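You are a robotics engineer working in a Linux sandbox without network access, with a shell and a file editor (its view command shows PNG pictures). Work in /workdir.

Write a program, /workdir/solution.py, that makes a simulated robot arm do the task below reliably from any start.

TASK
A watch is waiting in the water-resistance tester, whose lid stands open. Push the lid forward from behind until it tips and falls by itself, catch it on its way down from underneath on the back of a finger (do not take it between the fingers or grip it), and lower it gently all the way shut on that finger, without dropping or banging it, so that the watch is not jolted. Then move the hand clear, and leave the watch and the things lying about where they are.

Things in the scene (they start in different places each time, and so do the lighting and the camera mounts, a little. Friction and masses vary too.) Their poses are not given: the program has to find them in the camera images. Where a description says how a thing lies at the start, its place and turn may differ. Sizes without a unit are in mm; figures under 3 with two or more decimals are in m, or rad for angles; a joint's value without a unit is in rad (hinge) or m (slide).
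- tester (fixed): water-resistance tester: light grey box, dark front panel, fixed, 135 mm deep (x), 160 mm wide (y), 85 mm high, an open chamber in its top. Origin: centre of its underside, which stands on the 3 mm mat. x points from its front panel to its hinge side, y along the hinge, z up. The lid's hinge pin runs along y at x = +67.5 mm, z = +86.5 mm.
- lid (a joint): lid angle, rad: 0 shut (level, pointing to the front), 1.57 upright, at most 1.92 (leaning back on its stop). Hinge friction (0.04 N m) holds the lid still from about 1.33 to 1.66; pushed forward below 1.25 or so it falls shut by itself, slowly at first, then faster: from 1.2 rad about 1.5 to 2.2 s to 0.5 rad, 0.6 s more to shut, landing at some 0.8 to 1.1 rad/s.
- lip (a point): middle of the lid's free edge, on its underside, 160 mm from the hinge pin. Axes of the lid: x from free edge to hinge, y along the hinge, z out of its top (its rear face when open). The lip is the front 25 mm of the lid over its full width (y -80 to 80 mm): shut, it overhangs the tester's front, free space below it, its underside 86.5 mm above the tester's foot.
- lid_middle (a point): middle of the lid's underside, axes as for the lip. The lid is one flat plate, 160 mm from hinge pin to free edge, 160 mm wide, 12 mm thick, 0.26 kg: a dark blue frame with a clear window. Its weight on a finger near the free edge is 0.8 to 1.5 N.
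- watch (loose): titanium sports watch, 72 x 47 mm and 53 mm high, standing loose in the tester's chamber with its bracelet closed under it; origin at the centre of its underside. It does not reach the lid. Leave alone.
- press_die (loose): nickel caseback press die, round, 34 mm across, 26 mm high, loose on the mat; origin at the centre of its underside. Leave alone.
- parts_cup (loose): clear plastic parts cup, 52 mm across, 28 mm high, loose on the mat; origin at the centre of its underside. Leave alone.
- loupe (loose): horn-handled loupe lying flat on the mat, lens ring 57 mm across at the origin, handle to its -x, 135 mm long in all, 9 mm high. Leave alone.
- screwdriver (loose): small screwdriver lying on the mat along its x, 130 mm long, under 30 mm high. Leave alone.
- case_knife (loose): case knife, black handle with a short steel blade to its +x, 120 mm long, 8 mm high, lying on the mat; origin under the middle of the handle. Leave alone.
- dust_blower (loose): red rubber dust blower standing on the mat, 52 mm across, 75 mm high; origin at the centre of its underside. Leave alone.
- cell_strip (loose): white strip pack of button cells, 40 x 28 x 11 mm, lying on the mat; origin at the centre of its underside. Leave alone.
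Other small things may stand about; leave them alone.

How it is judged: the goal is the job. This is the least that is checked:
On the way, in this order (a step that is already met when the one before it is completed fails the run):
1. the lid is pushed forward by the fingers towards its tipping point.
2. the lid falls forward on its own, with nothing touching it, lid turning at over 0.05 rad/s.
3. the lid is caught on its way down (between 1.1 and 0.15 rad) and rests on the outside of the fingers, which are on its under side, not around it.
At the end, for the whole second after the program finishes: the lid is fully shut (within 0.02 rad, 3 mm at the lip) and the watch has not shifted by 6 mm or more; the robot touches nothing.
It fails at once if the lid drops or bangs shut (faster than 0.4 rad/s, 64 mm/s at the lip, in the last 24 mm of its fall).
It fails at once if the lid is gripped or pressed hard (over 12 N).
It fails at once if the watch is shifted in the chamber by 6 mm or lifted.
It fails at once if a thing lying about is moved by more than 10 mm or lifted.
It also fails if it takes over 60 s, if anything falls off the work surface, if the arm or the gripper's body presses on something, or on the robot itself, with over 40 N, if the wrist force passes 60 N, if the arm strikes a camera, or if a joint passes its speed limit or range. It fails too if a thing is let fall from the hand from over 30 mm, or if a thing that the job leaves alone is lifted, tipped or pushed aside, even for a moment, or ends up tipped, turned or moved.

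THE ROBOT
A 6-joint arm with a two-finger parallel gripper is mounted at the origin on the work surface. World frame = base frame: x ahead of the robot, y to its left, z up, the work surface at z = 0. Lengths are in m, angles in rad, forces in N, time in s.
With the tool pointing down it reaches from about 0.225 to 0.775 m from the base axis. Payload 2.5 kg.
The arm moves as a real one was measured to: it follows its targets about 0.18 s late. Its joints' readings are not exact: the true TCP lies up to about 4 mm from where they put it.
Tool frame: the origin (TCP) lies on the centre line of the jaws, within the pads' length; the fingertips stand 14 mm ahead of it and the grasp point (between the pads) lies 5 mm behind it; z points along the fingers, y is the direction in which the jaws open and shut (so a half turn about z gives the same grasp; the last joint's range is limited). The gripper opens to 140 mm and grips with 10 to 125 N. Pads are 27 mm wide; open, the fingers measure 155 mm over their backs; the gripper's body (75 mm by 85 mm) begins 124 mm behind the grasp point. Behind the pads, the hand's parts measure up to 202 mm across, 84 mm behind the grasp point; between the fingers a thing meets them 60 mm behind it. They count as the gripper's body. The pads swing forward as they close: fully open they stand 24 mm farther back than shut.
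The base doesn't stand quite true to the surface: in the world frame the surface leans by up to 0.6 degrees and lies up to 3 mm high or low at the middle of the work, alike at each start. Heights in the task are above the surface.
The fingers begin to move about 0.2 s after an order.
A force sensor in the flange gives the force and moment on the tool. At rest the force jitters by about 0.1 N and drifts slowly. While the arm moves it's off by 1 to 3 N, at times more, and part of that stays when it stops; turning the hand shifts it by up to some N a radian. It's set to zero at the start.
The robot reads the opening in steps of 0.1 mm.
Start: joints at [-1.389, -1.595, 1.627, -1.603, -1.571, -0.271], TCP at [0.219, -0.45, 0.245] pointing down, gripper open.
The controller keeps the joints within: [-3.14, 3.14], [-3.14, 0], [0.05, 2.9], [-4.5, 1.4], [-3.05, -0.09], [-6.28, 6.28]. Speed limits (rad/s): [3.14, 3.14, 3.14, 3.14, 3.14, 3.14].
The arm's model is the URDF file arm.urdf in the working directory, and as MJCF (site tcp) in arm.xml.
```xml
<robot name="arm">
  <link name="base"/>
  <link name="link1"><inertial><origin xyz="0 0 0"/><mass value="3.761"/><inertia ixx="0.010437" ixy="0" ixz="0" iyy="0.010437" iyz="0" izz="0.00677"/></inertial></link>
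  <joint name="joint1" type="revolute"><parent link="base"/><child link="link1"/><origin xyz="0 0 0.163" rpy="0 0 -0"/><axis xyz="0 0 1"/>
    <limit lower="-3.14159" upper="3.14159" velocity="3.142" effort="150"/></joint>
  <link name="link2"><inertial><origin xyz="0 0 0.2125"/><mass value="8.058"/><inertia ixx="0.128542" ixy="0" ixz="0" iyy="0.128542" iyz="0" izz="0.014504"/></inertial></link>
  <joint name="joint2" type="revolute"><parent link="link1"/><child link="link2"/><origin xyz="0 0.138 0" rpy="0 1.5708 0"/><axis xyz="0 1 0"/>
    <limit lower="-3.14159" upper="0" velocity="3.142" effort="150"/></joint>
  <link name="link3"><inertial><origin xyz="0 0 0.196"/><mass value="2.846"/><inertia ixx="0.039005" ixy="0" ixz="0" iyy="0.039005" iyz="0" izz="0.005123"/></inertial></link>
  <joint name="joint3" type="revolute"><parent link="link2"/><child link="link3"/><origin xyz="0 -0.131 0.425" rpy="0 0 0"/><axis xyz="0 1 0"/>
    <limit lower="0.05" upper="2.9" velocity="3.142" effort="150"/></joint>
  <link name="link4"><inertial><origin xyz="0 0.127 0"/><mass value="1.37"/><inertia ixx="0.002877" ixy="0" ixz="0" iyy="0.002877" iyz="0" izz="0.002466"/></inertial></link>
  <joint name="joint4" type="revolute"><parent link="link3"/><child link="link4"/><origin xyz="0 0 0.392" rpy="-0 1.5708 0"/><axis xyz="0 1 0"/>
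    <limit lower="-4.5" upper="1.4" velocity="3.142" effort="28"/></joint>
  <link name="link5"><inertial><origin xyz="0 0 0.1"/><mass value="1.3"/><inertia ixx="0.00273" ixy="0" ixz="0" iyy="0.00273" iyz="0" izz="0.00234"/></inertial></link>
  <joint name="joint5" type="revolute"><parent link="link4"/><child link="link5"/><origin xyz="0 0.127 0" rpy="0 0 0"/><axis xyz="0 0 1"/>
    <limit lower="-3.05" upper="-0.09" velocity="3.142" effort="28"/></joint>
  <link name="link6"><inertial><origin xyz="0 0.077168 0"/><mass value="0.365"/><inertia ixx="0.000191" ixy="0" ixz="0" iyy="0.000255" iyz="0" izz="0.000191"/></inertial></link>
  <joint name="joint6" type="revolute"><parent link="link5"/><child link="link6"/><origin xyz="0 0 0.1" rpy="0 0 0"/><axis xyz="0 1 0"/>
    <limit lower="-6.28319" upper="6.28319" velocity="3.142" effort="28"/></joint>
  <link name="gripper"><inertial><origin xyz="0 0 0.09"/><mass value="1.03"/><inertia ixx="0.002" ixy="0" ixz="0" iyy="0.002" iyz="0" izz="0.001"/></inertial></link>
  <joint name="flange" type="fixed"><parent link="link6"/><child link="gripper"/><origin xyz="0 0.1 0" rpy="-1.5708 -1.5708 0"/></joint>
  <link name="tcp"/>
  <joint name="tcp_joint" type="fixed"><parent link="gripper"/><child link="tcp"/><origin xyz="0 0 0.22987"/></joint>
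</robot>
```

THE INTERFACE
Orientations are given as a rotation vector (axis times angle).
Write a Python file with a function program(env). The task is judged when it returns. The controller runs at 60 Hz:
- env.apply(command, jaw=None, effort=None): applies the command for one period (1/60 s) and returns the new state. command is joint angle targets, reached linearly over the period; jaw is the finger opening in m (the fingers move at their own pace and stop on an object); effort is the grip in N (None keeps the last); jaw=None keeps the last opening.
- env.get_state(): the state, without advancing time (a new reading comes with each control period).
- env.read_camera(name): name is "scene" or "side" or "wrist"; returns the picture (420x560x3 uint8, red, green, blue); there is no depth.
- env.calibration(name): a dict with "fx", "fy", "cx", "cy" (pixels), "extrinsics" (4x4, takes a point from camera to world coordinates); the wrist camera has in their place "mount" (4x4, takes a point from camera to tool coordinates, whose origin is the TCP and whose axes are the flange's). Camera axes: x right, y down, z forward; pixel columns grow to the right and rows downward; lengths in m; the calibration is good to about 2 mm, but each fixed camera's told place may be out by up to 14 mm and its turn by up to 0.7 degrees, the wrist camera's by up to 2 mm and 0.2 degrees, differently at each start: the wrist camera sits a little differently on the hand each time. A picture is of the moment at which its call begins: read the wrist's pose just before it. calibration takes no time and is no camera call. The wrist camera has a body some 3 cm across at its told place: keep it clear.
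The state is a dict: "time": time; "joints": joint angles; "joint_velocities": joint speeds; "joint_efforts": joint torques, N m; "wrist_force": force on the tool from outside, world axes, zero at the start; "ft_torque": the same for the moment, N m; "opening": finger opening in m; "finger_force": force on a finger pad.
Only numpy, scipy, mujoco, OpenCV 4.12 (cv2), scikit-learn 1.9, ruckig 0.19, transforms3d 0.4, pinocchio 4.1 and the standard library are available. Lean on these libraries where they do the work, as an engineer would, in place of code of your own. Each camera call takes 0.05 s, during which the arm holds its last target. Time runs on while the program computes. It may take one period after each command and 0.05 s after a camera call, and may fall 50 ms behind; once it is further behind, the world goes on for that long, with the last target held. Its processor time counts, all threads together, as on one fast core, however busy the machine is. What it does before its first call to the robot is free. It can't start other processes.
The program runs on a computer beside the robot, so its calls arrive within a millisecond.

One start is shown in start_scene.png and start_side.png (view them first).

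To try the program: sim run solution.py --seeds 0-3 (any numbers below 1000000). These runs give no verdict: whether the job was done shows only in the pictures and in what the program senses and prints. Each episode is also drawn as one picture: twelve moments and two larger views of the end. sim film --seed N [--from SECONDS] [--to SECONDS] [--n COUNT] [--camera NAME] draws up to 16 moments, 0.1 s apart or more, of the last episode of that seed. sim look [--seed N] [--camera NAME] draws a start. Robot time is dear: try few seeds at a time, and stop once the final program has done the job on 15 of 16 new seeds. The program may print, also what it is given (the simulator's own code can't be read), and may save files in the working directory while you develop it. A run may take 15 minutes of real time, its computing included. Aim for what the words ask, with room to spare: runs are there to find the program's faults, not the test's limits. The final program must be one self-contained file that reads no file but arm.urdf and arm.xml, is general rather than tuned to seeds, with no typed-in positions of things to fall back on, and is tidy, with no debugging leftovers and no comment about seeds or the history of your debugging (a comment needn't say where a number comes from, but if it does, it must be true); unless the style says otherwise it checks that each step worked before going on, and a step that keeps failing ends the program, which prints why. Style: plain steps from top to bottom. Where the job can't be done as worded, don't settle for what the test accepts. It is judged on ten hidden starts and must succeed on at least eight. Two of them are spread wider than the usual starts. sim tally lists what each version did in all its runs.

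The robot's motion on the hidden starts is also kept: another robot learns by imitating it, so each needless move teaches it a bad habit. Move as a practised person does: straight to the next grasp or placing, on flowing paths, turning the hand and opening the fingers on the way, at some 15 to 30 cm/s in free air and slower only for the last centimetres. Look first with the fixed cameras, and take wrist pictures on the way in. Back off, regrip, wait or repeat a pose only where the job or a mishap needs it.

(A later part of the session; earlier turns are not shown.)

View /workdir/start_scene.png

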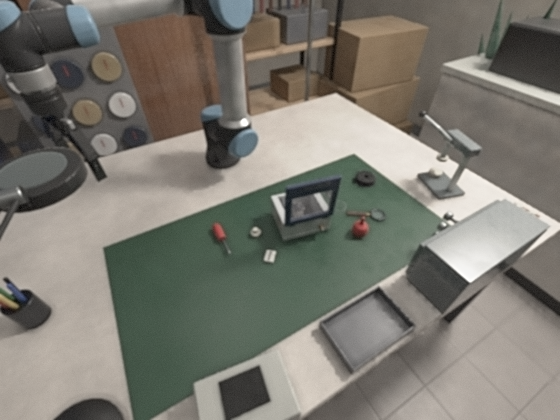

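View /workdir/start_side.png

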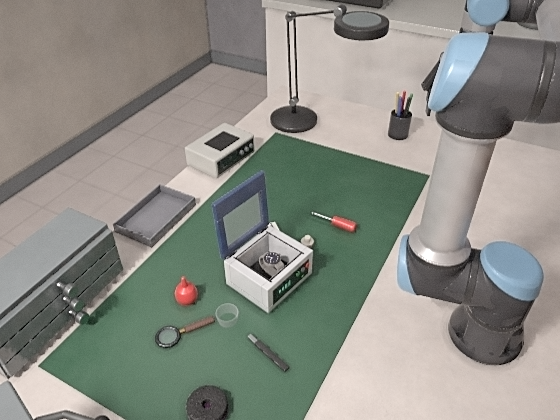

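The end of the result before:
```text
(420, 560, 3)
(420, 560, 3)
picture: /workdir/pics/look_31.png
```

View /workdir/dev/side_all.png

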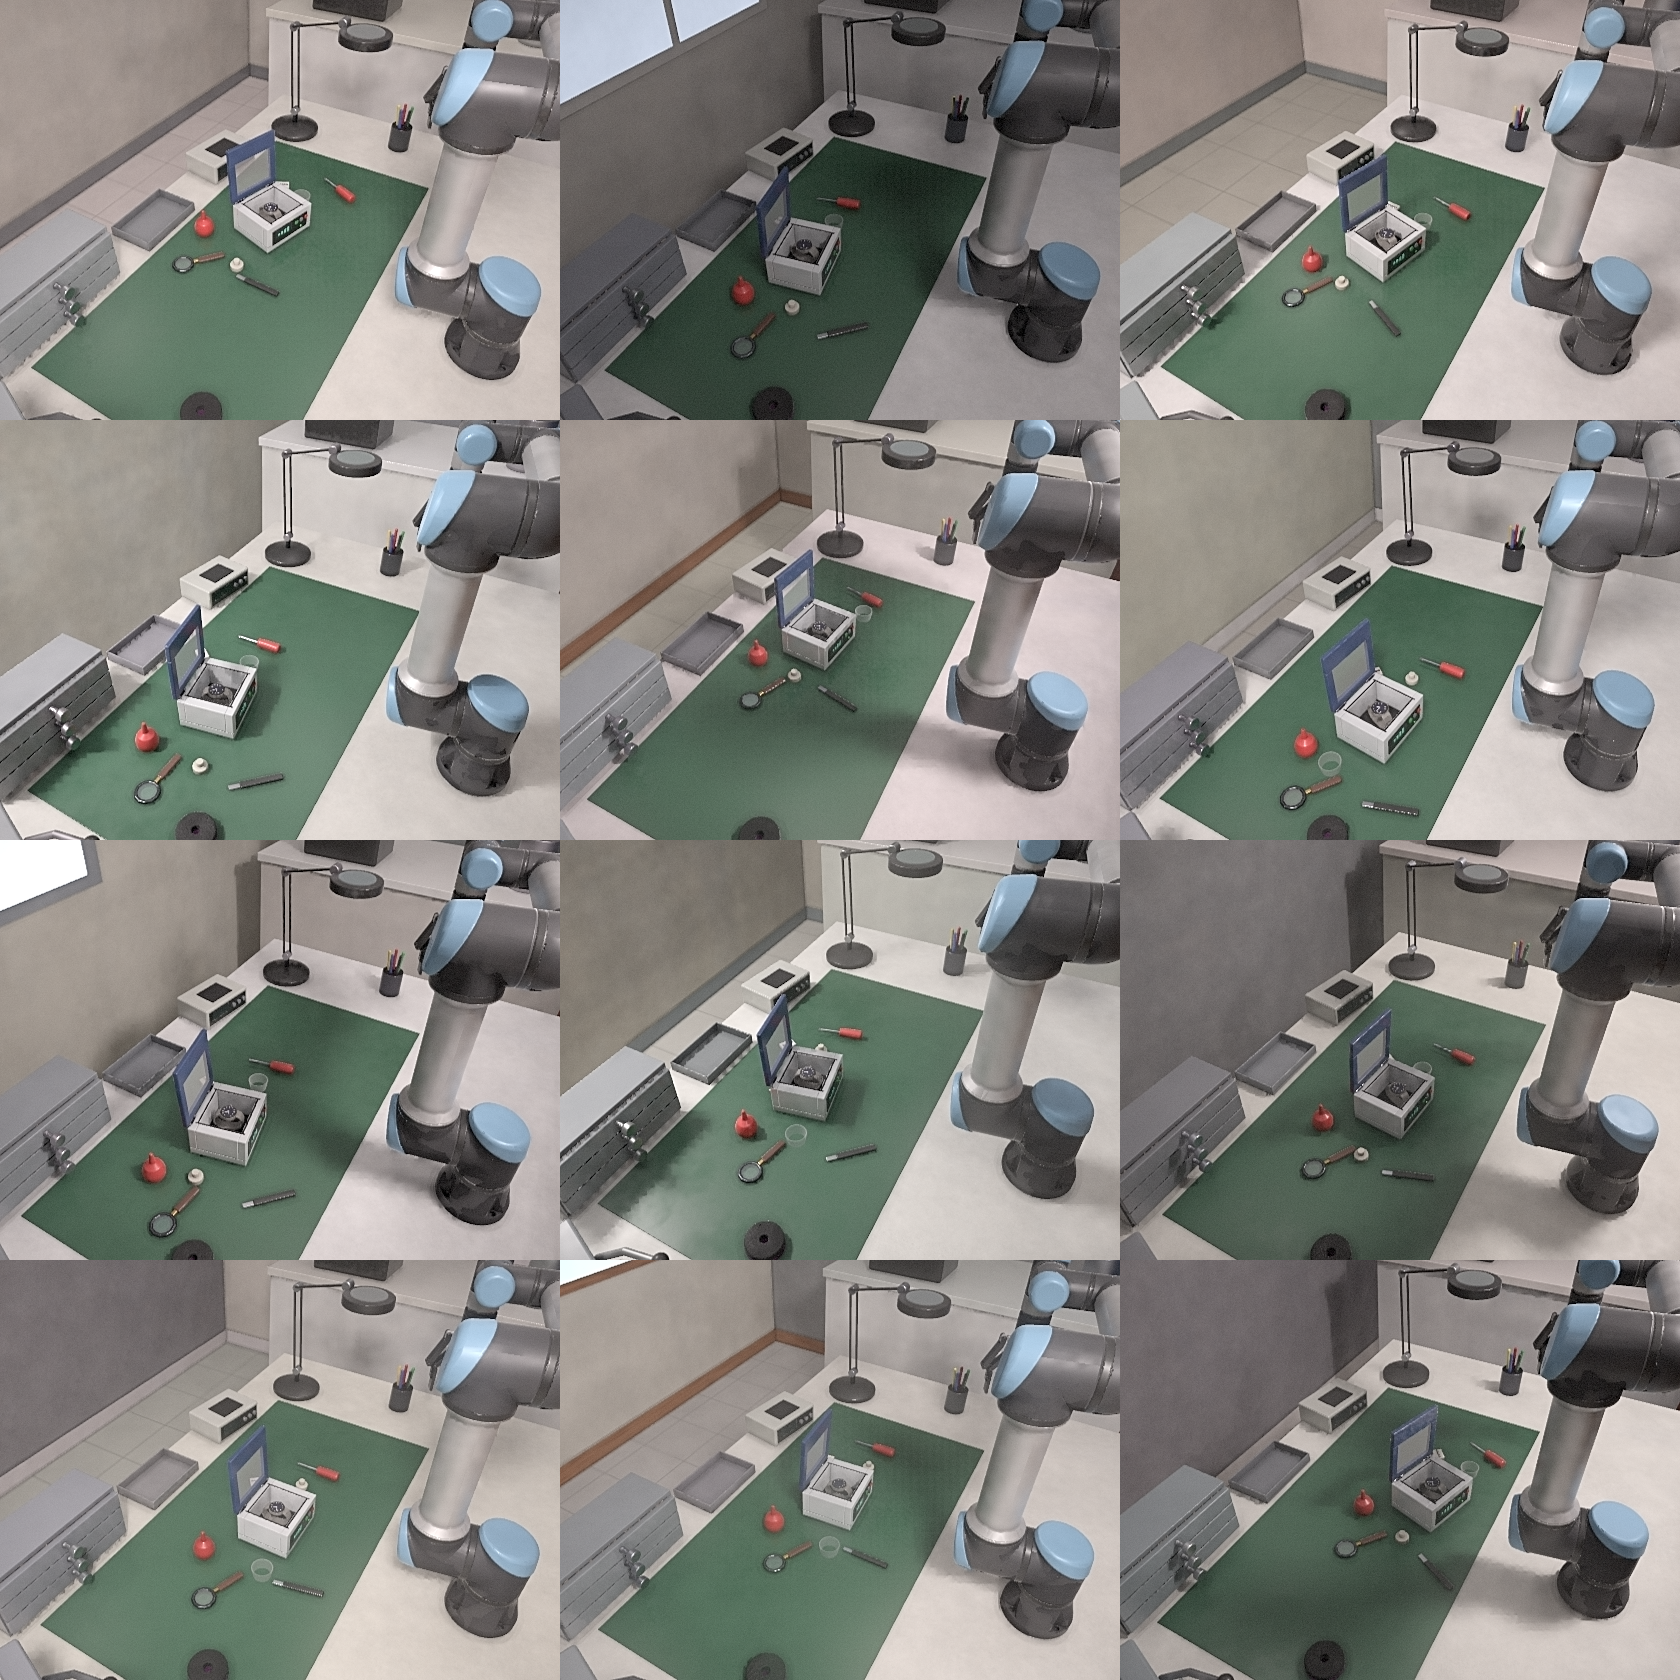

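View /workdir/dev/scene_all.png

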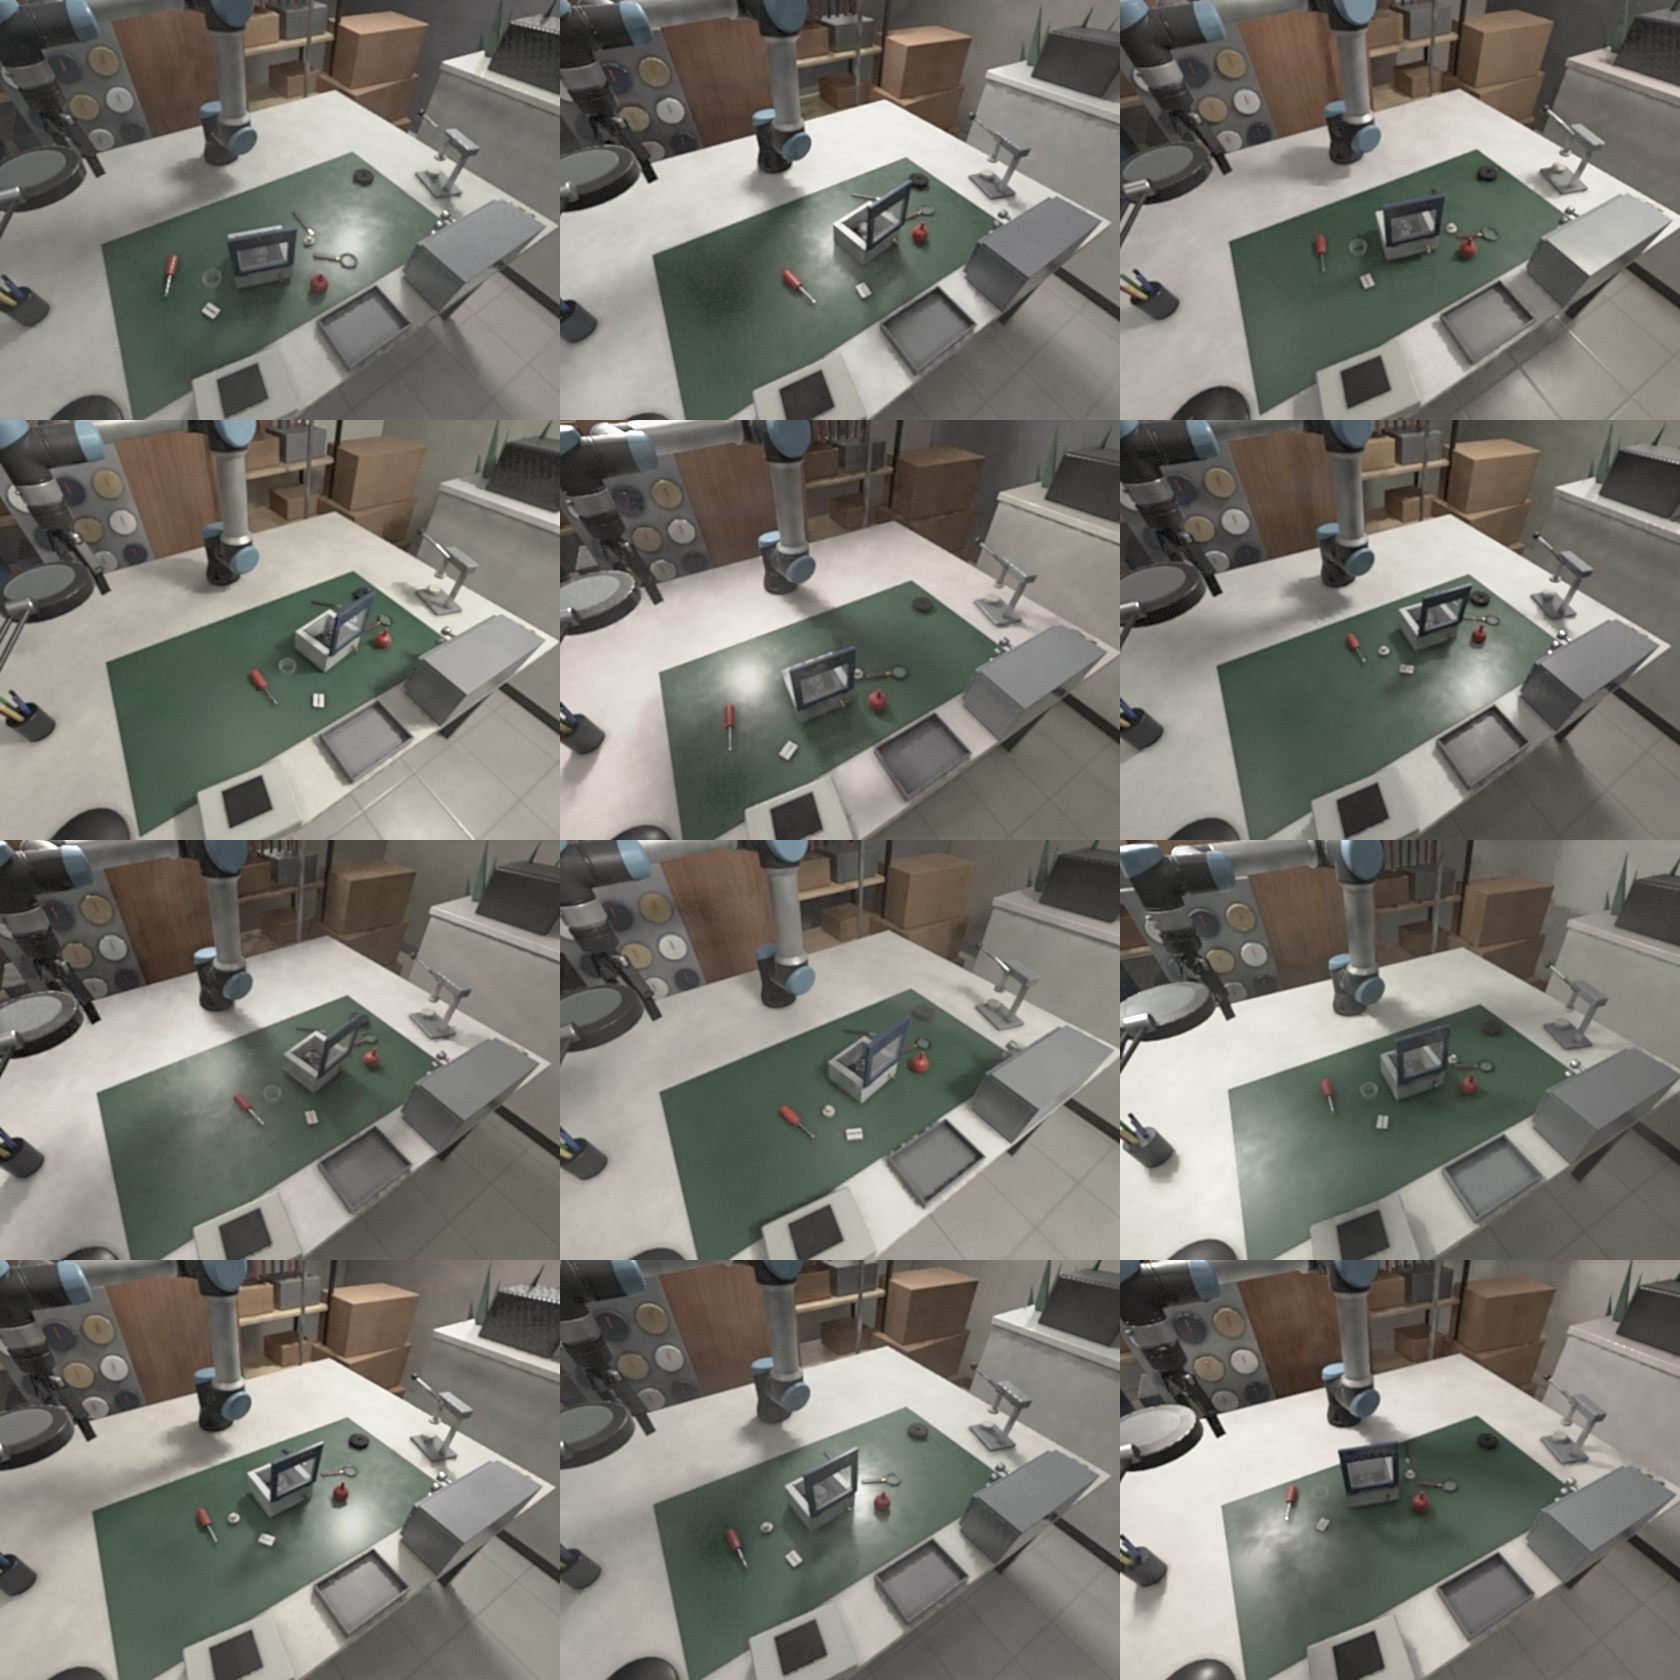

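```bash
cd /workdir; python3 -c "
import cv2,numpy as np,pickle
o=[]
for k,(c1,c2) in enumerate([((265,190),(262,255)),((240,230),(310,220))]):
    d=pickle.load(open(f'dev/snap_{k}.pkl','rb'))
    r=[]
    for n,c in (('side',c1),('scene',c2)):
        I=d[n][0][:,:,::-1]
        r.append(cv2.resize(I[c[1]-75:c[1]+75,c[0]-75:c[0]+75],None,fx=5,fy=5,interpolation=cv2.INTER_CUBIC))
    o.append(np.hstack(r))
cv2.imwrite('dev/z.png',np.vstack(o))
"
```

View /workdir/dev/z.png

View /workdir/pics/look_31.png

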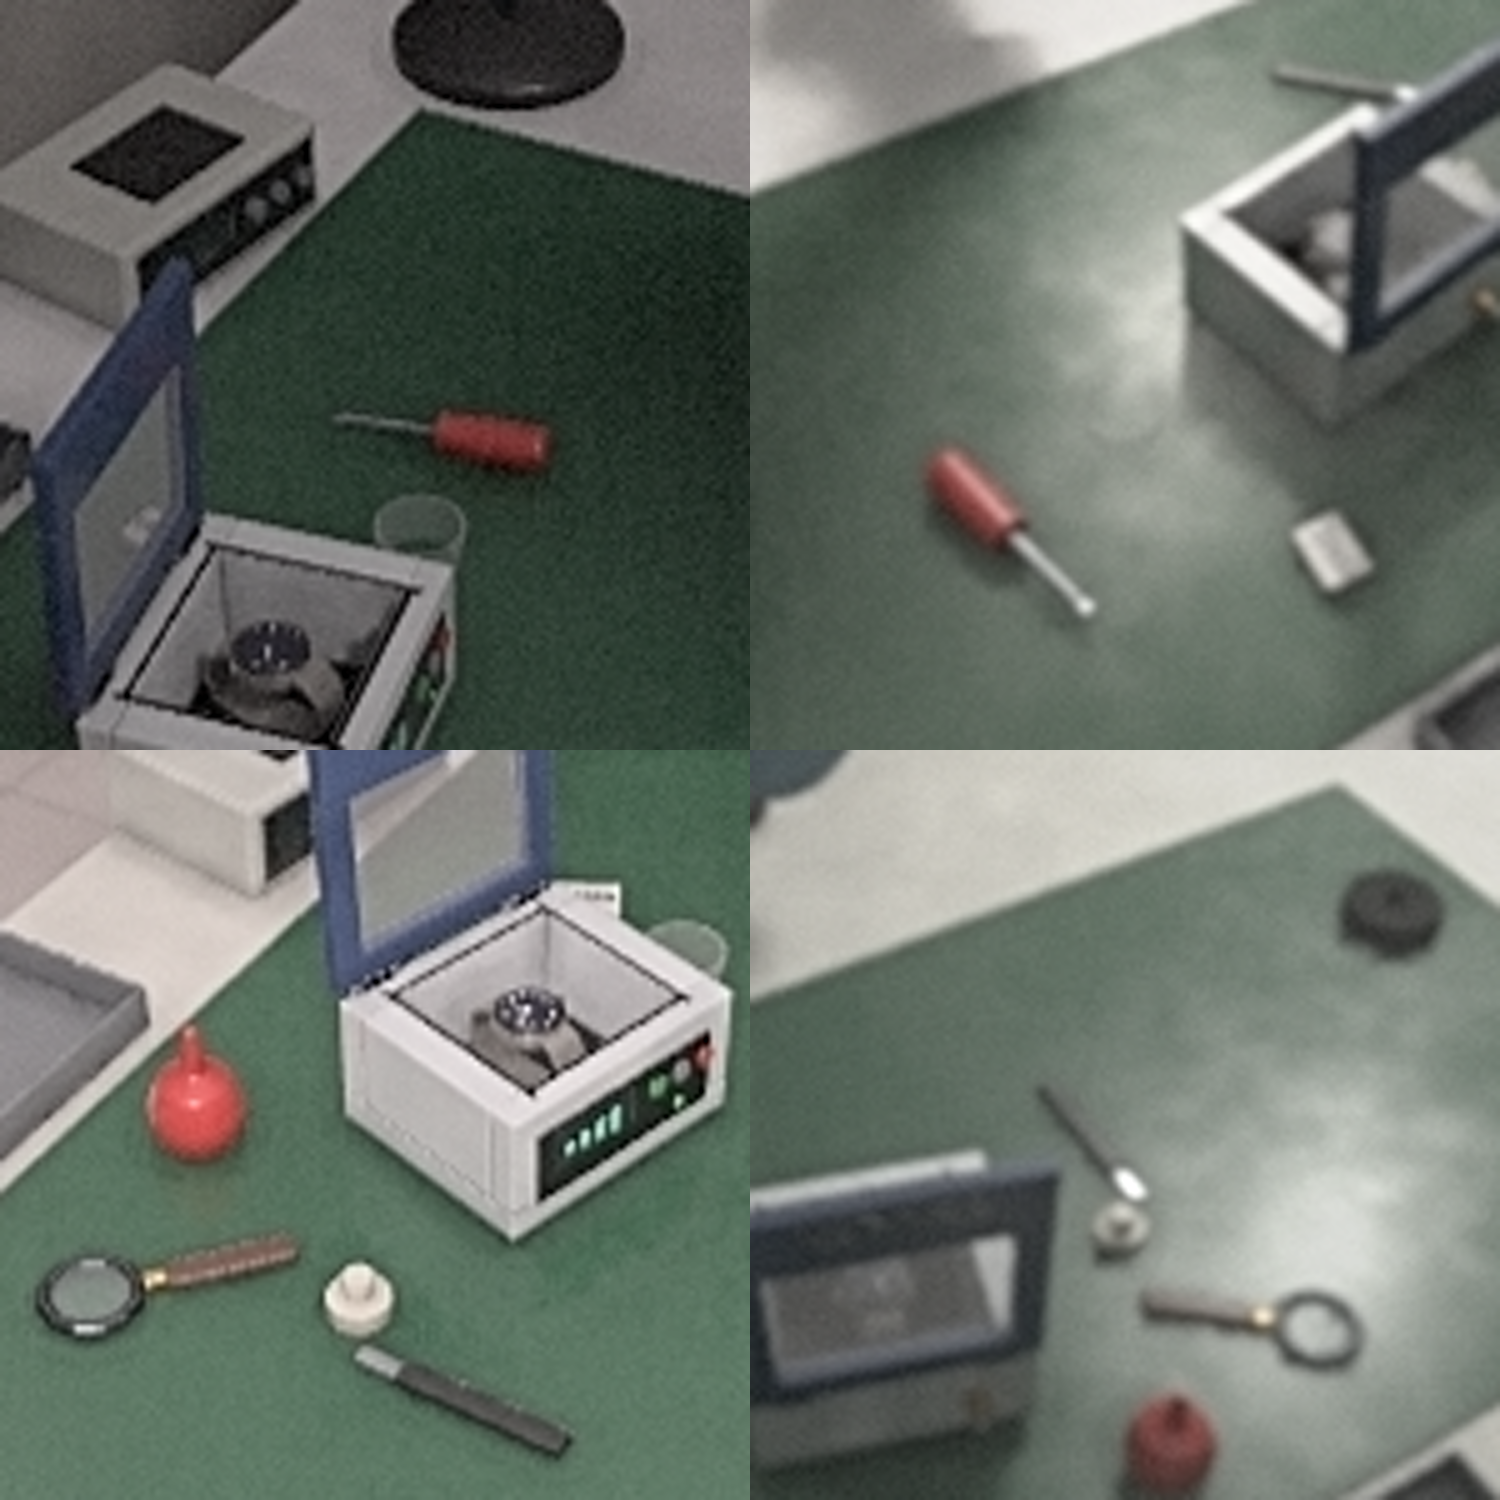

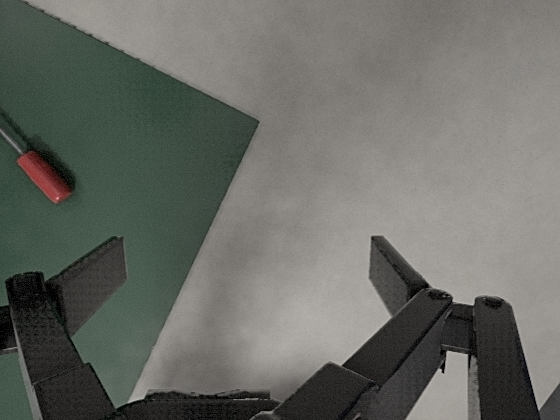

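```bash
cd /workdir; cat > dev/geo.py <<'E'
import numpy as np,pickle,mujoco
from scipy.spatial.transform import Rotation as Ro
np.set_printoptions(precision=3,suppress=True)
d=pickle.load(open('dev/snap_1.pkl','rb'))
def ray(n,u,v):
    c=d[n][1];E=np.array(c['extrinsics']);r=E[:3,:3]@[(u-c['cx'])/c['fx'],(v-c['cy'])/c['fy'],1];return E[:3,3],r/np.linalg.norm(r)
def tri(a,b):
    A=0;B=0
    for o,r in (ray('scene',*a),ray('side',*b)):
        M=np.eye(3)-np.outer(r,r);A=A+M;B=B+M@o
    return np.linalg.solve(A,B)
def pl(n,u,v,z=0):
    o,r=ray(n,u,v);return o+r*(z-o[2])/r[2]
print('lamp head',tri((32,172),(366,33)),'base',pl('side',295,128),'top',tri((0,205),(294,25)))
print('pen',pl('side',401,145),'dev',pl('side',225,170),'mat',pl('side',428,188),pl('side',33,368),pl('side',275,140))
print('tester',pl('side',272,210,.088))
m=mujoco.MjModel.from_xml_path('arm.xml');D=mujoco.MjData(m)
q0=np.array([-1.389,-1.595,1.627,-1.603,-1.571,-0.271])
def fk(q):
    D.qpos[:]=q;mujoco.mj_kinematics(m,D);mujoco.mj_comPos(m,D);return D.site_xpos[0].copy(),D.site_xmat[0].reshape(3,3).copy()
print(fk(q0),D.xpos)
def ik(p,R,q):
    q=q.copy();J=np.zeros((6,6))
    for i in range(200):
        P,Q=fk(q);e=np.r_[p-P,Ro.from_matrix(R@Q.T).as_rotvec()]
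        mujoco.mj_jacSite(m,D,J[:3],J[3:],0);dq=np.linalg.solve(J.T@J+1e-4*np.eye(6),J.T@e);q+=dq*min(1,.1/np.abs(dq).max())
        if np.abs(e).max()<1e-6:break
    return q
for (x,y,yaw) in [(.5,0,0),(.56,-.12,-.3),(.56,0,.3),(.4,-.15,-.6),(.48,.16,.6),(.55,-.15,.1)]:
  Rt=Ro.from_euler('z',yaw).as_matrix()
  for th,phi in [(1.7,.8),(1.7,.4),(.7,.4),(0,.35)]:
    r=np.array([-np.cos(th),0,np.sin(th)]);z=np.array([0,np.cos(phi),-np.sin(phi)]);yy=np.cross(r,z);yy/=np.linalg.norm(yy)
    R=Rt@np.c_[np.cross(yy,z),yy,z];p=np.array([x,y,0])+Rt@(np.array([.0675,-.07,.09])+.155*r)
    q=ik(p,R,q0);print((x,y,yaw),th,phi,q,'w1',D.xpos[5],'w2',D.xpos[6],'x',R[:,0])
E
python3 dev/geo.py
```

```text
lamp head [ 0.501 -0.473  0.44 ] base [ 0.76  -0.591  0.   ] top [ 0.679 -0.45   0.471]
pen [ 0.401 -0.677  0.   ] dev [ 0.83  -0.253  0.   ] mat [ 0.254 -0.489 -0.   ] [0.78  0.525 0.   ] [ 0.782 -0.486  0.   ]
tester [ 0.557 -0.069  0.088]
(array([ 0.219, -0.449,  0.245]), array([[ 0.437, -0.899, -0.   ],
       [-0.899, -0.437, -0.   ],
       [ 0.   ,  0.   , -1.   ]])) [[ 0.     0.     0.   ]
 [ 0.     0.     0.163]
 [ 0.136  0.025  0.163]
 [ 0.005  0.011  0.588]
 [ 0.076 -0.374  0.575]
 [ 0.201 -0.351  0.575]
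 [ 0.219 -0.449  0.575]
 [ 0.219 -0.449  0.475]]
(0.5, 0, 0) 1.7 0.8 [-0.676 -1.162  1.215 -1.077 -0.996  0.914] w1 [ 0.521 -0.246  0.532] w2 [ 0.587 -0.3    0.48 ] x [-0.183 -0.705 -0.685]
(0.5, 0, 0) 1.7 0.4 [-0.76  -0.963  1.102 -0.69  -0.84   0.529] w1 [ 0.55  -0.338  0.457] w2 [ 0.587 -0.374  0.372] x [-0.14  -0.386 -0.912]
(0.5, 0, 0) 0.7 0.4 [-0.926 -1.185  1.578 -0.88  -0.984 -0.626] w1 [ 0.421 -0.336  0.407] w2 [ 0.449 -0.374  0.318] x [ 0.79  -0.239 -0.565]
(0.5, 0, 0) 0 0.35 [-0.986 -1.086  1.76  -1.086 -1.025 -1.347] w1 [ 0.39  -0.346  0.295] w2 [ 0.412 -0.38   0.203] x [1. 0. 0.]
(0.56, -0.12, -0.3) 1.7 0.8 [-0.853 -1.055  1.073 -1.116 -0.936  1.044] w1 [ 0.496 -0.365  0.526] w2 [ 0.555 -0.432  0.48 ] x [-0.384 -0.62  -0.685]
(0.56, -0.12, -0.3) 1.7 0.4 [-0.94  -0.875  0.966 -0.706 -0.74   0.622] w1 [ 0.499 -0.456  0.454] w2 [ 0.533 -0.503  0.372] x [-0.247 -0.327 -0.912]
(0.56, -0.12, -0.3) 0.7 0.4 [-1.077 -1.132  1.508 -0.918 -0.854 -0.534] w1 [ 0.376 -0.417  0.404] w2 [ 0.401 -0.462  0.318] x [ 0.684 -0.462 -0.565]
(0.56, -0.12, -0.3) 0 0.35 [-1.129 -1.046  1.698 -1.112 -0.884 -1.267] w1 [ 0.345 -0.417  0.293] w2 [ 0.364 -0.457  0.203] x [ 0.955 -0.296  0.   ]
(0.56, 0, 0.3) 1.7 0.8 [-0.515 -0.792  0.605 -0.769 -1.073  0.779] w1 [ 0.661 -0.22   0.538] w2 [ 0.732 -0.261  0.48 ] x [ 0.033 -0.728 -0.685]
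(0.56, 0, 0.3) 1.7 0.4 [-0.578 -0.34  -0.063 -0.1   -0.941  0.453] w1 [ 0.711 -0.304  0.459] w2 [ 0.751 -0.33   0.371] x [-0.019 -0.41  -0.912]
(0.56, 0, 0.3) 0.7 0.4 [-0.725 -0.844  1.03  -0.645 -1.073 -0.679] w1 [ 0.589 -0.343  0.408] w2 [ 0.622 -0.372  0.318] x [ 0.825  0.005 -0.565]
(0.56, 0, 0.3) 0 0.35 [-0.775 -0.786  1.23  -0.837 -1.107 -1.387] w1 [ 0.561 -0.362  0.295] w2 [ 0.589 -0.389  0.203] x [0.955 0.296 0.   ]
(0.4, -0.15, -0.6) 1.7 0.8 [-1.226 -1.458  1.6   -1.196 -0.971  0.966] w1 [ 0.274 -0.365  0.53 ] w2 [ 0.303 -0.447  0.48 ] x [-0.549 -0.479 -0.685]
(0.4, -0.15, -0.6) 1.7 0.4 [-1.333 -1.269  1.56  -0.854 -0.817  0.549] w1 [ 0.249 -0.456  0.457] w2 [ 0.261 -0.508  0.372] x [-0.333 -0.239 -0.912]
(0.4, -0.15, -0.6) 0.7 0.4 [-1.541 -1.479  1.954 -0.957 -0.998 -0.635] w1 [ 0.145 -0.383  0.407] w2 [ 0.147 -0.43   0.318] x [ 0.517 -0.643 -0.565]
(0.4, -0.15, -0.6) 0 0.35 [-1.621 -1.343  2.145 -1.207 -1.058 -1.364] w1 [ 0.115 -0.375  0.295] w2 [ 0.113 -0.414  0.203] x [ 0.825 -0.565  0.   ]
(0.48, 0.16, 0.6) 1.7 0.8 [-0.239 -0.978  0.917 -0.885 -1.087  0.756] w1 [ 0.643 -0.019  0.539] w2 [ 0.721 -0.038  0.48 ] x [ 0.247 -0.686 -0.685]
(0.48, 0.16, 0.6) 1.7 0.4 [-0.304 -0.722  0.681 -0.452 -0.965  0.437] w1 [ 0.718 -0.085  0.46 ] w2 [ 0.763 -0.099  0.372] x [ 0.102 -0.397 -0.912]
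(0.48, 0.16, 0.6) 0.7 0.4 [-0.467 -0.975  1.25  -0.725 -1.11  -0.7  ] w1 [ 0.61  -0.158  0.408] w2 [ 0.649 -0.177  0.318] x [ 0.787  0.249 -0.565]
(0.48, 0.16, 0.6) 0 0.35 [-0.521 -0.896  1.429 -0.918 -1.15  -1.407] w1 [ 0.59  -0.184  0.296] w2 [ 0.622 -0.203  0.203] x [0.825 0.565 0.   ]
(0.55, -0.15, 0.1) 1.7 0.8 [-0.751 -0.681  0.401 -0.659 -1.094  0.746] w1 [ 0.608 -0.384  0.539] w2 [ 0.667 -0.44   0.48 ] x [-0.112 -0.72  -0.685]
(0.55, -0.15, 0.1) 1.7 0.4 [-0.814 -0.405  0.09  -0.18  -0.969  0.434] w1 [ 0.622 -0.463  0.452] w2 [ 0.655 -0.498  0.364] x [-0.1   -0.398 -0.912]
(0.55, -0.15, 0.1) 0.7 0.4 [-0.956 -0.762  0.886 -0.576 -1.1   -0.694] w1 [ 0.511 -0.491  0.408] w2 [ 0.537 -0.527  0.318] x [ 0.81  -0.159 -0.565]
(0.55, -0.15, 0.1) 0 0.35 [-1.003 -0.717  1.1   -0.771 -1.134 -1.399] w1 [ 0.481 -0.505  0.296] w2 [ 0.501 -0.537  0.203] x [0.995 0.1   0.   ]
```

```bash
cd /workdir; time (for s in $(seq 12 47); do for c in side scene; do p=$(sim look --seed $s --camera $c | awk '{print $2}'); mv $p dev/looks/${c}_$s.png; done; done)
python3 - <<'E'
import cv2,numpy as np
o=[]
for s in (0,1,3,6,7,8,10,11):
    I=cv2.imread(f'dev/looks/side_{s}.png')[100:340,120:400]
    L=np.log(cv2.GaussianBlur(I.astype(np.float32),(0,0),1)+8)
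    b,g,r=cv2.split(L)
    blue=np.clip((b-np.maximum(r,g))/.4,0,1);green=np.clip((g-np.maximum(r,b))/.4,0,1)
    o.append(np.hstack([I,(np.dstack([blue,green,0*b])*255).astype(np.uint8)]))
o+= [0*o[0]]
cv2.imwrite('dev/z.png',np.vstack([np.hstack(o[i*3:i*3+3]) for i in range(3)]))
E
```

View /workdir/dev/z.png

```text

real	3m33.394s
user	0m4.690s
sys	0m2.132s
```

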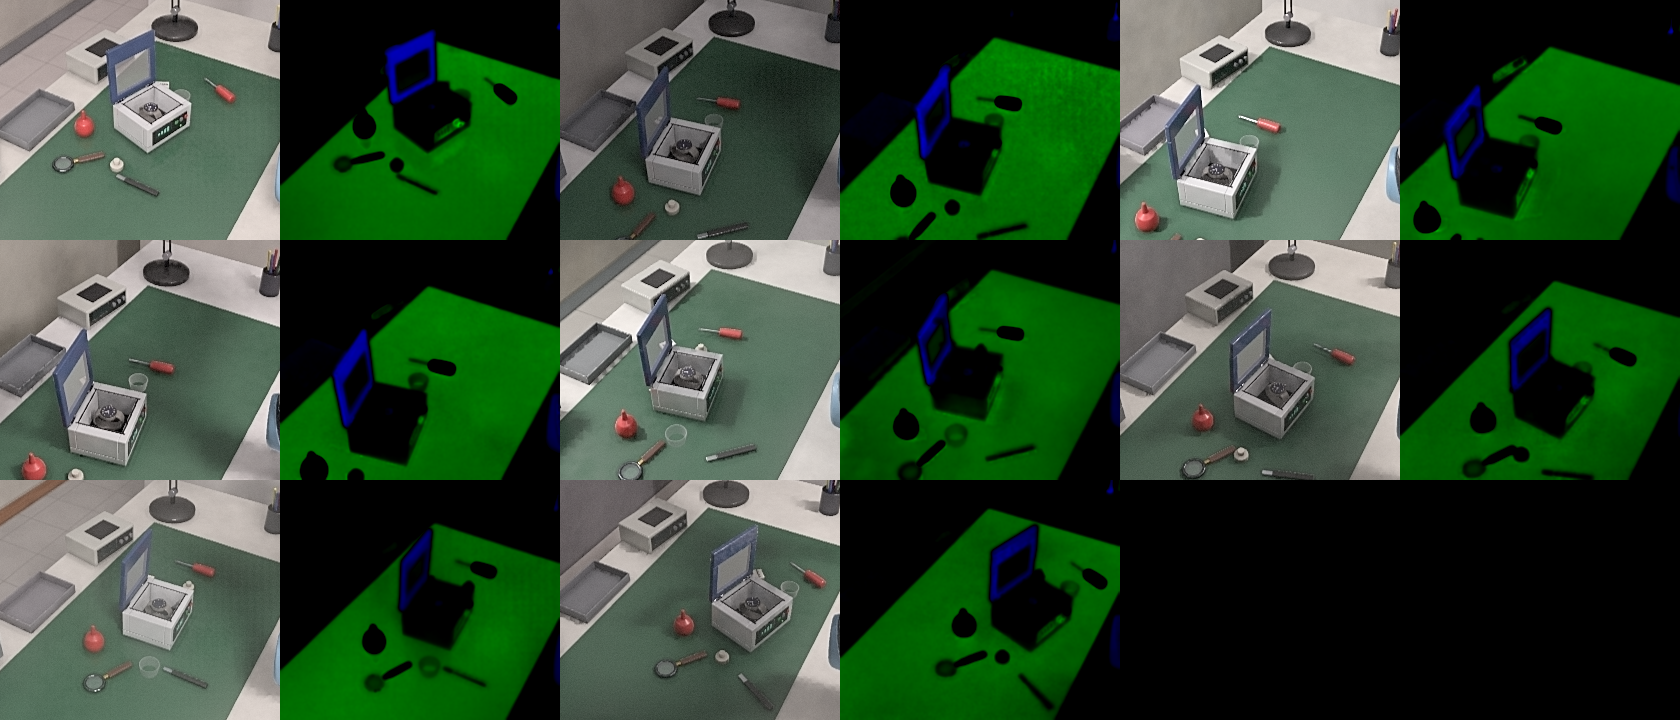

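```bash
cd /workdir; cat > dev/vis.py <<'E'
import cv2
import numpy as np
from scipy.spatial.transform import Rotation

MAT = 0.003
BOX = np.array([[-0.0675, -0.08, 0.0], [0.0675, 0.08, 0.085]])     # opposite corners, tester frame
LID = np.array([[-0.16, -0.08, 0.0], [0.0, 0.08, 0.012]])          # opposite corners, hinge frame
HINGE = np.array([0.0675, 0.0, 0.0865])

def frame(rotvec=(0, 0, 0), origin=(0, 0, 0)):
    T = np.eye(4)
    T[:3, :3] = cv2.Rodrigues(np.array(rotvec, float))[0]
    T[:3, 3] = origin
    return T

def moved(T, points):
    return points @ T[:3, :3].T + T[:3, 3]

def tester_frame(pose):
    return frame((0, 0, pose[3]), pose[:3])

def lid_frame(angle):
    return frame((0, angle, 0), HINGE)

def lattice(*axes):
    return np.stack(np.meshgrid(*axes, indexing="ij"), -1).reshape(-1, len(axes))

class View:
    def __init__(self, image, calibration, camera_pose):
        self.log = np.log(cv2.GaussianBlur(image, (0, 0), 0.7).astype(np.float32) + 8)
        r, g, b = cv2.split(cv2.blur(self.log, (3, 3)))
        self.blue = np.clip((b - np.maximum(r, g) - 0.03) / 0.15, 0, 1)
        self.green = np.clip((g - np.maximum(r, b) - 0.03) / 0.12, 0, 1)
        self.pose = np.array(camera_pose)
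        self.focal = np.array([calibration["fx"], calibration["fy"]])
        self.centre = np.array([calibration["cx"], calibration["cy"]])

    def project(self, points):
        p = (points - self.pose[:3, 3]) @ self.pose[:3, :3]
        return p[..., :2] / np.maximum(p[..., 2:], 0.01) * self.focal + self.centre

    def on_level(self, pixel, height):
        ray = self.pose[:3, :3] @ np.append((pixel - self.centre) / self.focal, 1)
        return self.pose[:3, 3] + ray * (height - self.pose[2, 3]) / ray[2]

def sample(image, pixels):
    return cv2.remap(image, pixels.astype(np.float32), None, cv2.INTER_LINEAR)

def outline(x0, x1, y0, y1, z, n=6):
    xs, ys = np.linspace(x0, x1, n), np.linspace(y0, y1, n)
    return np.vstack([lattice(xs, [y0, y1], [z]), lattice([x0, x1], ys[1:-1], [z])])

LID_FRAME = outline(-0.15, -0.01, -0.072, 0.072, 0.006)
LID_AROUND = outline(-0.178, 0.015, -0.098, 0.098, 0.006)
BOX_BODY = np.vstack([outline(-0.06, 0.06, -0.072, 0.072, z) for z in (0.005, 0.08)])
BOX_AROUND = np.vstack([outline(-0.08, 0.08, -0.093, 0.093, z) for z in (0.0, 0.085)])

def match_colours(view, guess, shifts, yaws, angles):
    offsets = lattice(shifts, shifts, [0.0])[:, None]
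    best = (-np.inf, None)
    for yaw in yaws:
        T = tester_frame([*guess[:3], yaw])
        def share(colour, points):
            return sample(colour, view.project(moved(T, points) + offsets)).mean(1)
        box = share(view.green, BOX_AROUND) - share(view.green, BOX_BODY) 
        for angle in angles:
            L = lid_frame(angle)
            score = box + share(view.blue, moved(L, LID_FRAME)) - share(view.blue, moved(L, LID_AROUND))
            i = score.argmax()
            if score[i] > best[0]:
                best = (score[i], np.array([*(guess[:3] + offsets[i, 0]), yaw, angle]))
    return best

def find(view):
    count, _, stats, centres = cv2.connectedComponentsWithStats((view.blue > 0.5).astype(np.uint8))
    best = (-np.inf, None)
    for i in range(1, count):
        lid = view.on_level(centres[i], 0.17)
        if stats[i, cv2.CC_STAT_AREA] < 150 or not (0.3 < lid[0] < 0.85 and abs(lid[1]) < 0.45):
            continue
        for yaw in np.arange(-1.2, 1.21, 0.1):
            guess = np.array([lid[0] - 0.075 * np.cos(yaw), lid[1] - 0.075 * np.sin(yaw), MAT])
            best = max(best, match_colours(view, guess, np.linspace(-0.03, 0.03, 9), [yaw], [1.4, 1.55, 1.7, 1.85]), key=lambda b: b[0])
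    return best

def draw(img, view, pose, s=1):
    T = tester_frame(pose)
    for B, F in ((BOX, T), (LID, T @ lid_frame(pose[4]))):
        c = lattice(*B.T)
        p = (view.project(moved(F, c)) + .5) * s - .5
        for i in range(8):
            for k in (1, 2, 4):
                if not i & k:
                    cv2.line(img, tuple((p[i] * 16).astype(int)), tuple((p[i | k] * 16).astype(int)), (0, 255, 255), 1, cv2.LINE_AA, 4)
E
cat > dev/t1.py <<'E'
import sys,pickle,time;sys.path.insert(0,'dev')
from vis import *
np.set_printoptions(precision=3,suppress=True)
cal=pickle.load(open('dev/snap_1.pkl','rb'))['side'][1]
o=[]
for s in range(48):
    I=cv2.imread(f'dev/looks/side_{s}.png');t=time.time()
    v=View(I[:,:,::-1].copy(),cal,cal['extrinsics']);sc,p=find(v)
    print(s,round(sc,2),p,'r %.3f rel %.2f'%(np.hypot(*p[:2]),p[3]-np.arctan2(p[1],p[0])),round(time.time()-t,2))
    draw(I,v,p);c=v.project(p[:3]+[0.02,0,.1]).astype(int);o.append(I[c[1]-100:c[1]+100,c[0]-100:c[0]+100])
cv2.imwrite('dev/z.png',np.vstack([np.hstack(o[i*8:i*8+8]) for i in range(6)]))
E
python3 dev/t1.py
```

View /workdir/dev/z.png

```text
0 1.32 [ 0.558 -0.096  0.003 -0.2    1.7  ] r 0.566 rel -0.03 0.09
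1 1.18 [0.548 0.077 0.003 0.2   1.55 ] r 0.553 rel 0.06 0.08
2 1.11 [ 0.527  0.011  0.003 -0.2    1.55 ] r 0.527 rel -0.22 0.08
3 1.15 [0.564 0.16  0.003 0.2   1.55 ] r 0.586 rel -0.08 0.08
4 1.23 [ 0.603 -0.084  0.003  0.     1.55 ] r 0.609 rel 0.14 0.08
5 1.2 [0.448 0.159 0.003 0.    1.7  ] r 0.476 rel -0.34 0.08
6 1.1 [0.531 0.155 0.003 0.2   1.7  ] r 0.553 rel -0.08 0.08
7 0.99 [0.565 0.022 0.003 0.2   1.7  ] r 0.565 rel 0.16 0.08
8 0.97 [0.482 0.031 0.003 0.    1.55 ] r 0.483 rel -0.07 0.1
9 1.02 [0.472 0.032 0.003 0.1   1.7  ] r 0.473 rel 0.03 0.11
10 0.73 [ 0.529 -0.046  0.003  0.1    1.4  ] r 0.531 rel 0.19 0.11
11 1.02 [ 0.444 -0.087  0.003 -0.2    1.55 ] r 0.452 rel -0.01 0.08
12 1.0 [ 0.51   0.065  0.003 -0.1    1.55 ] r 0.514 rel -0.23 0.09
13 1.14 [ 0.589  0.108  0.003 -0.1    1.55 ] r 0.598 rel -0.28 0.08
Traceback (most recent call last):
  File "/workdir/dev/t1.py", line 9, in <module>
    print(s,round(sc,2),p,'r %.3f rel %.2f'%(np.hypot(*p[:2]),p[3]-np.arctan2(p[1],p[0])),round(time.time()-t,2))
                                                       ~^^^^
TypeError: 'NoneType' object is not subscriptable
```

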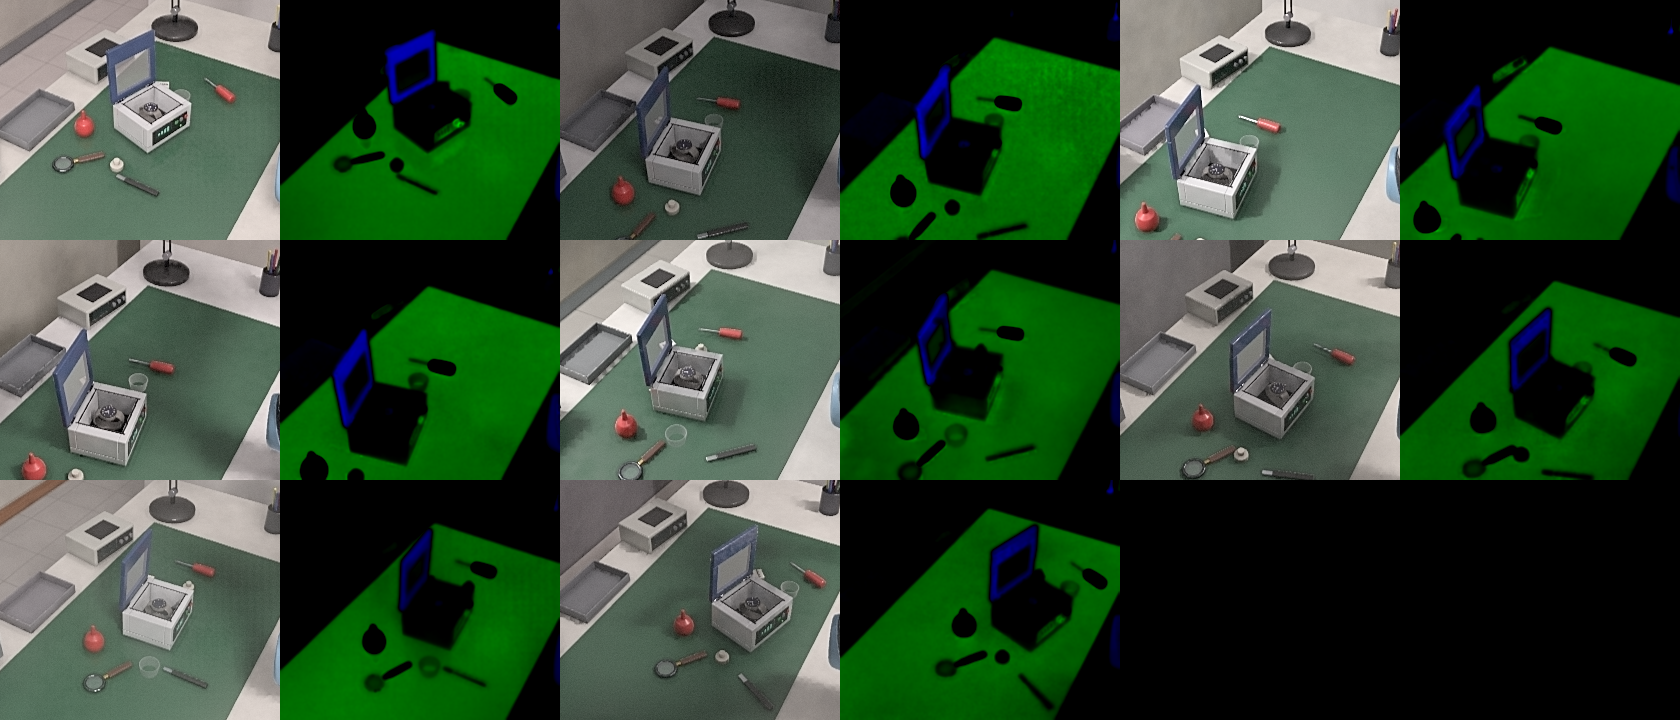

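```bash
cd /workdir; python3 - <<'E'
import cv2,numpy as np
o=[]
for s in range(12,48):
    I=cv2.imread(f'dev/looks/side_{s}.png')[100:340,120:400]
    o.append(I)
cv2.imwrite('dev/z.png',np.vstack([np.hstack(o[i*6:i*6+6]) for i in range(6)]))
E
```

View /workdir/dev/z.png

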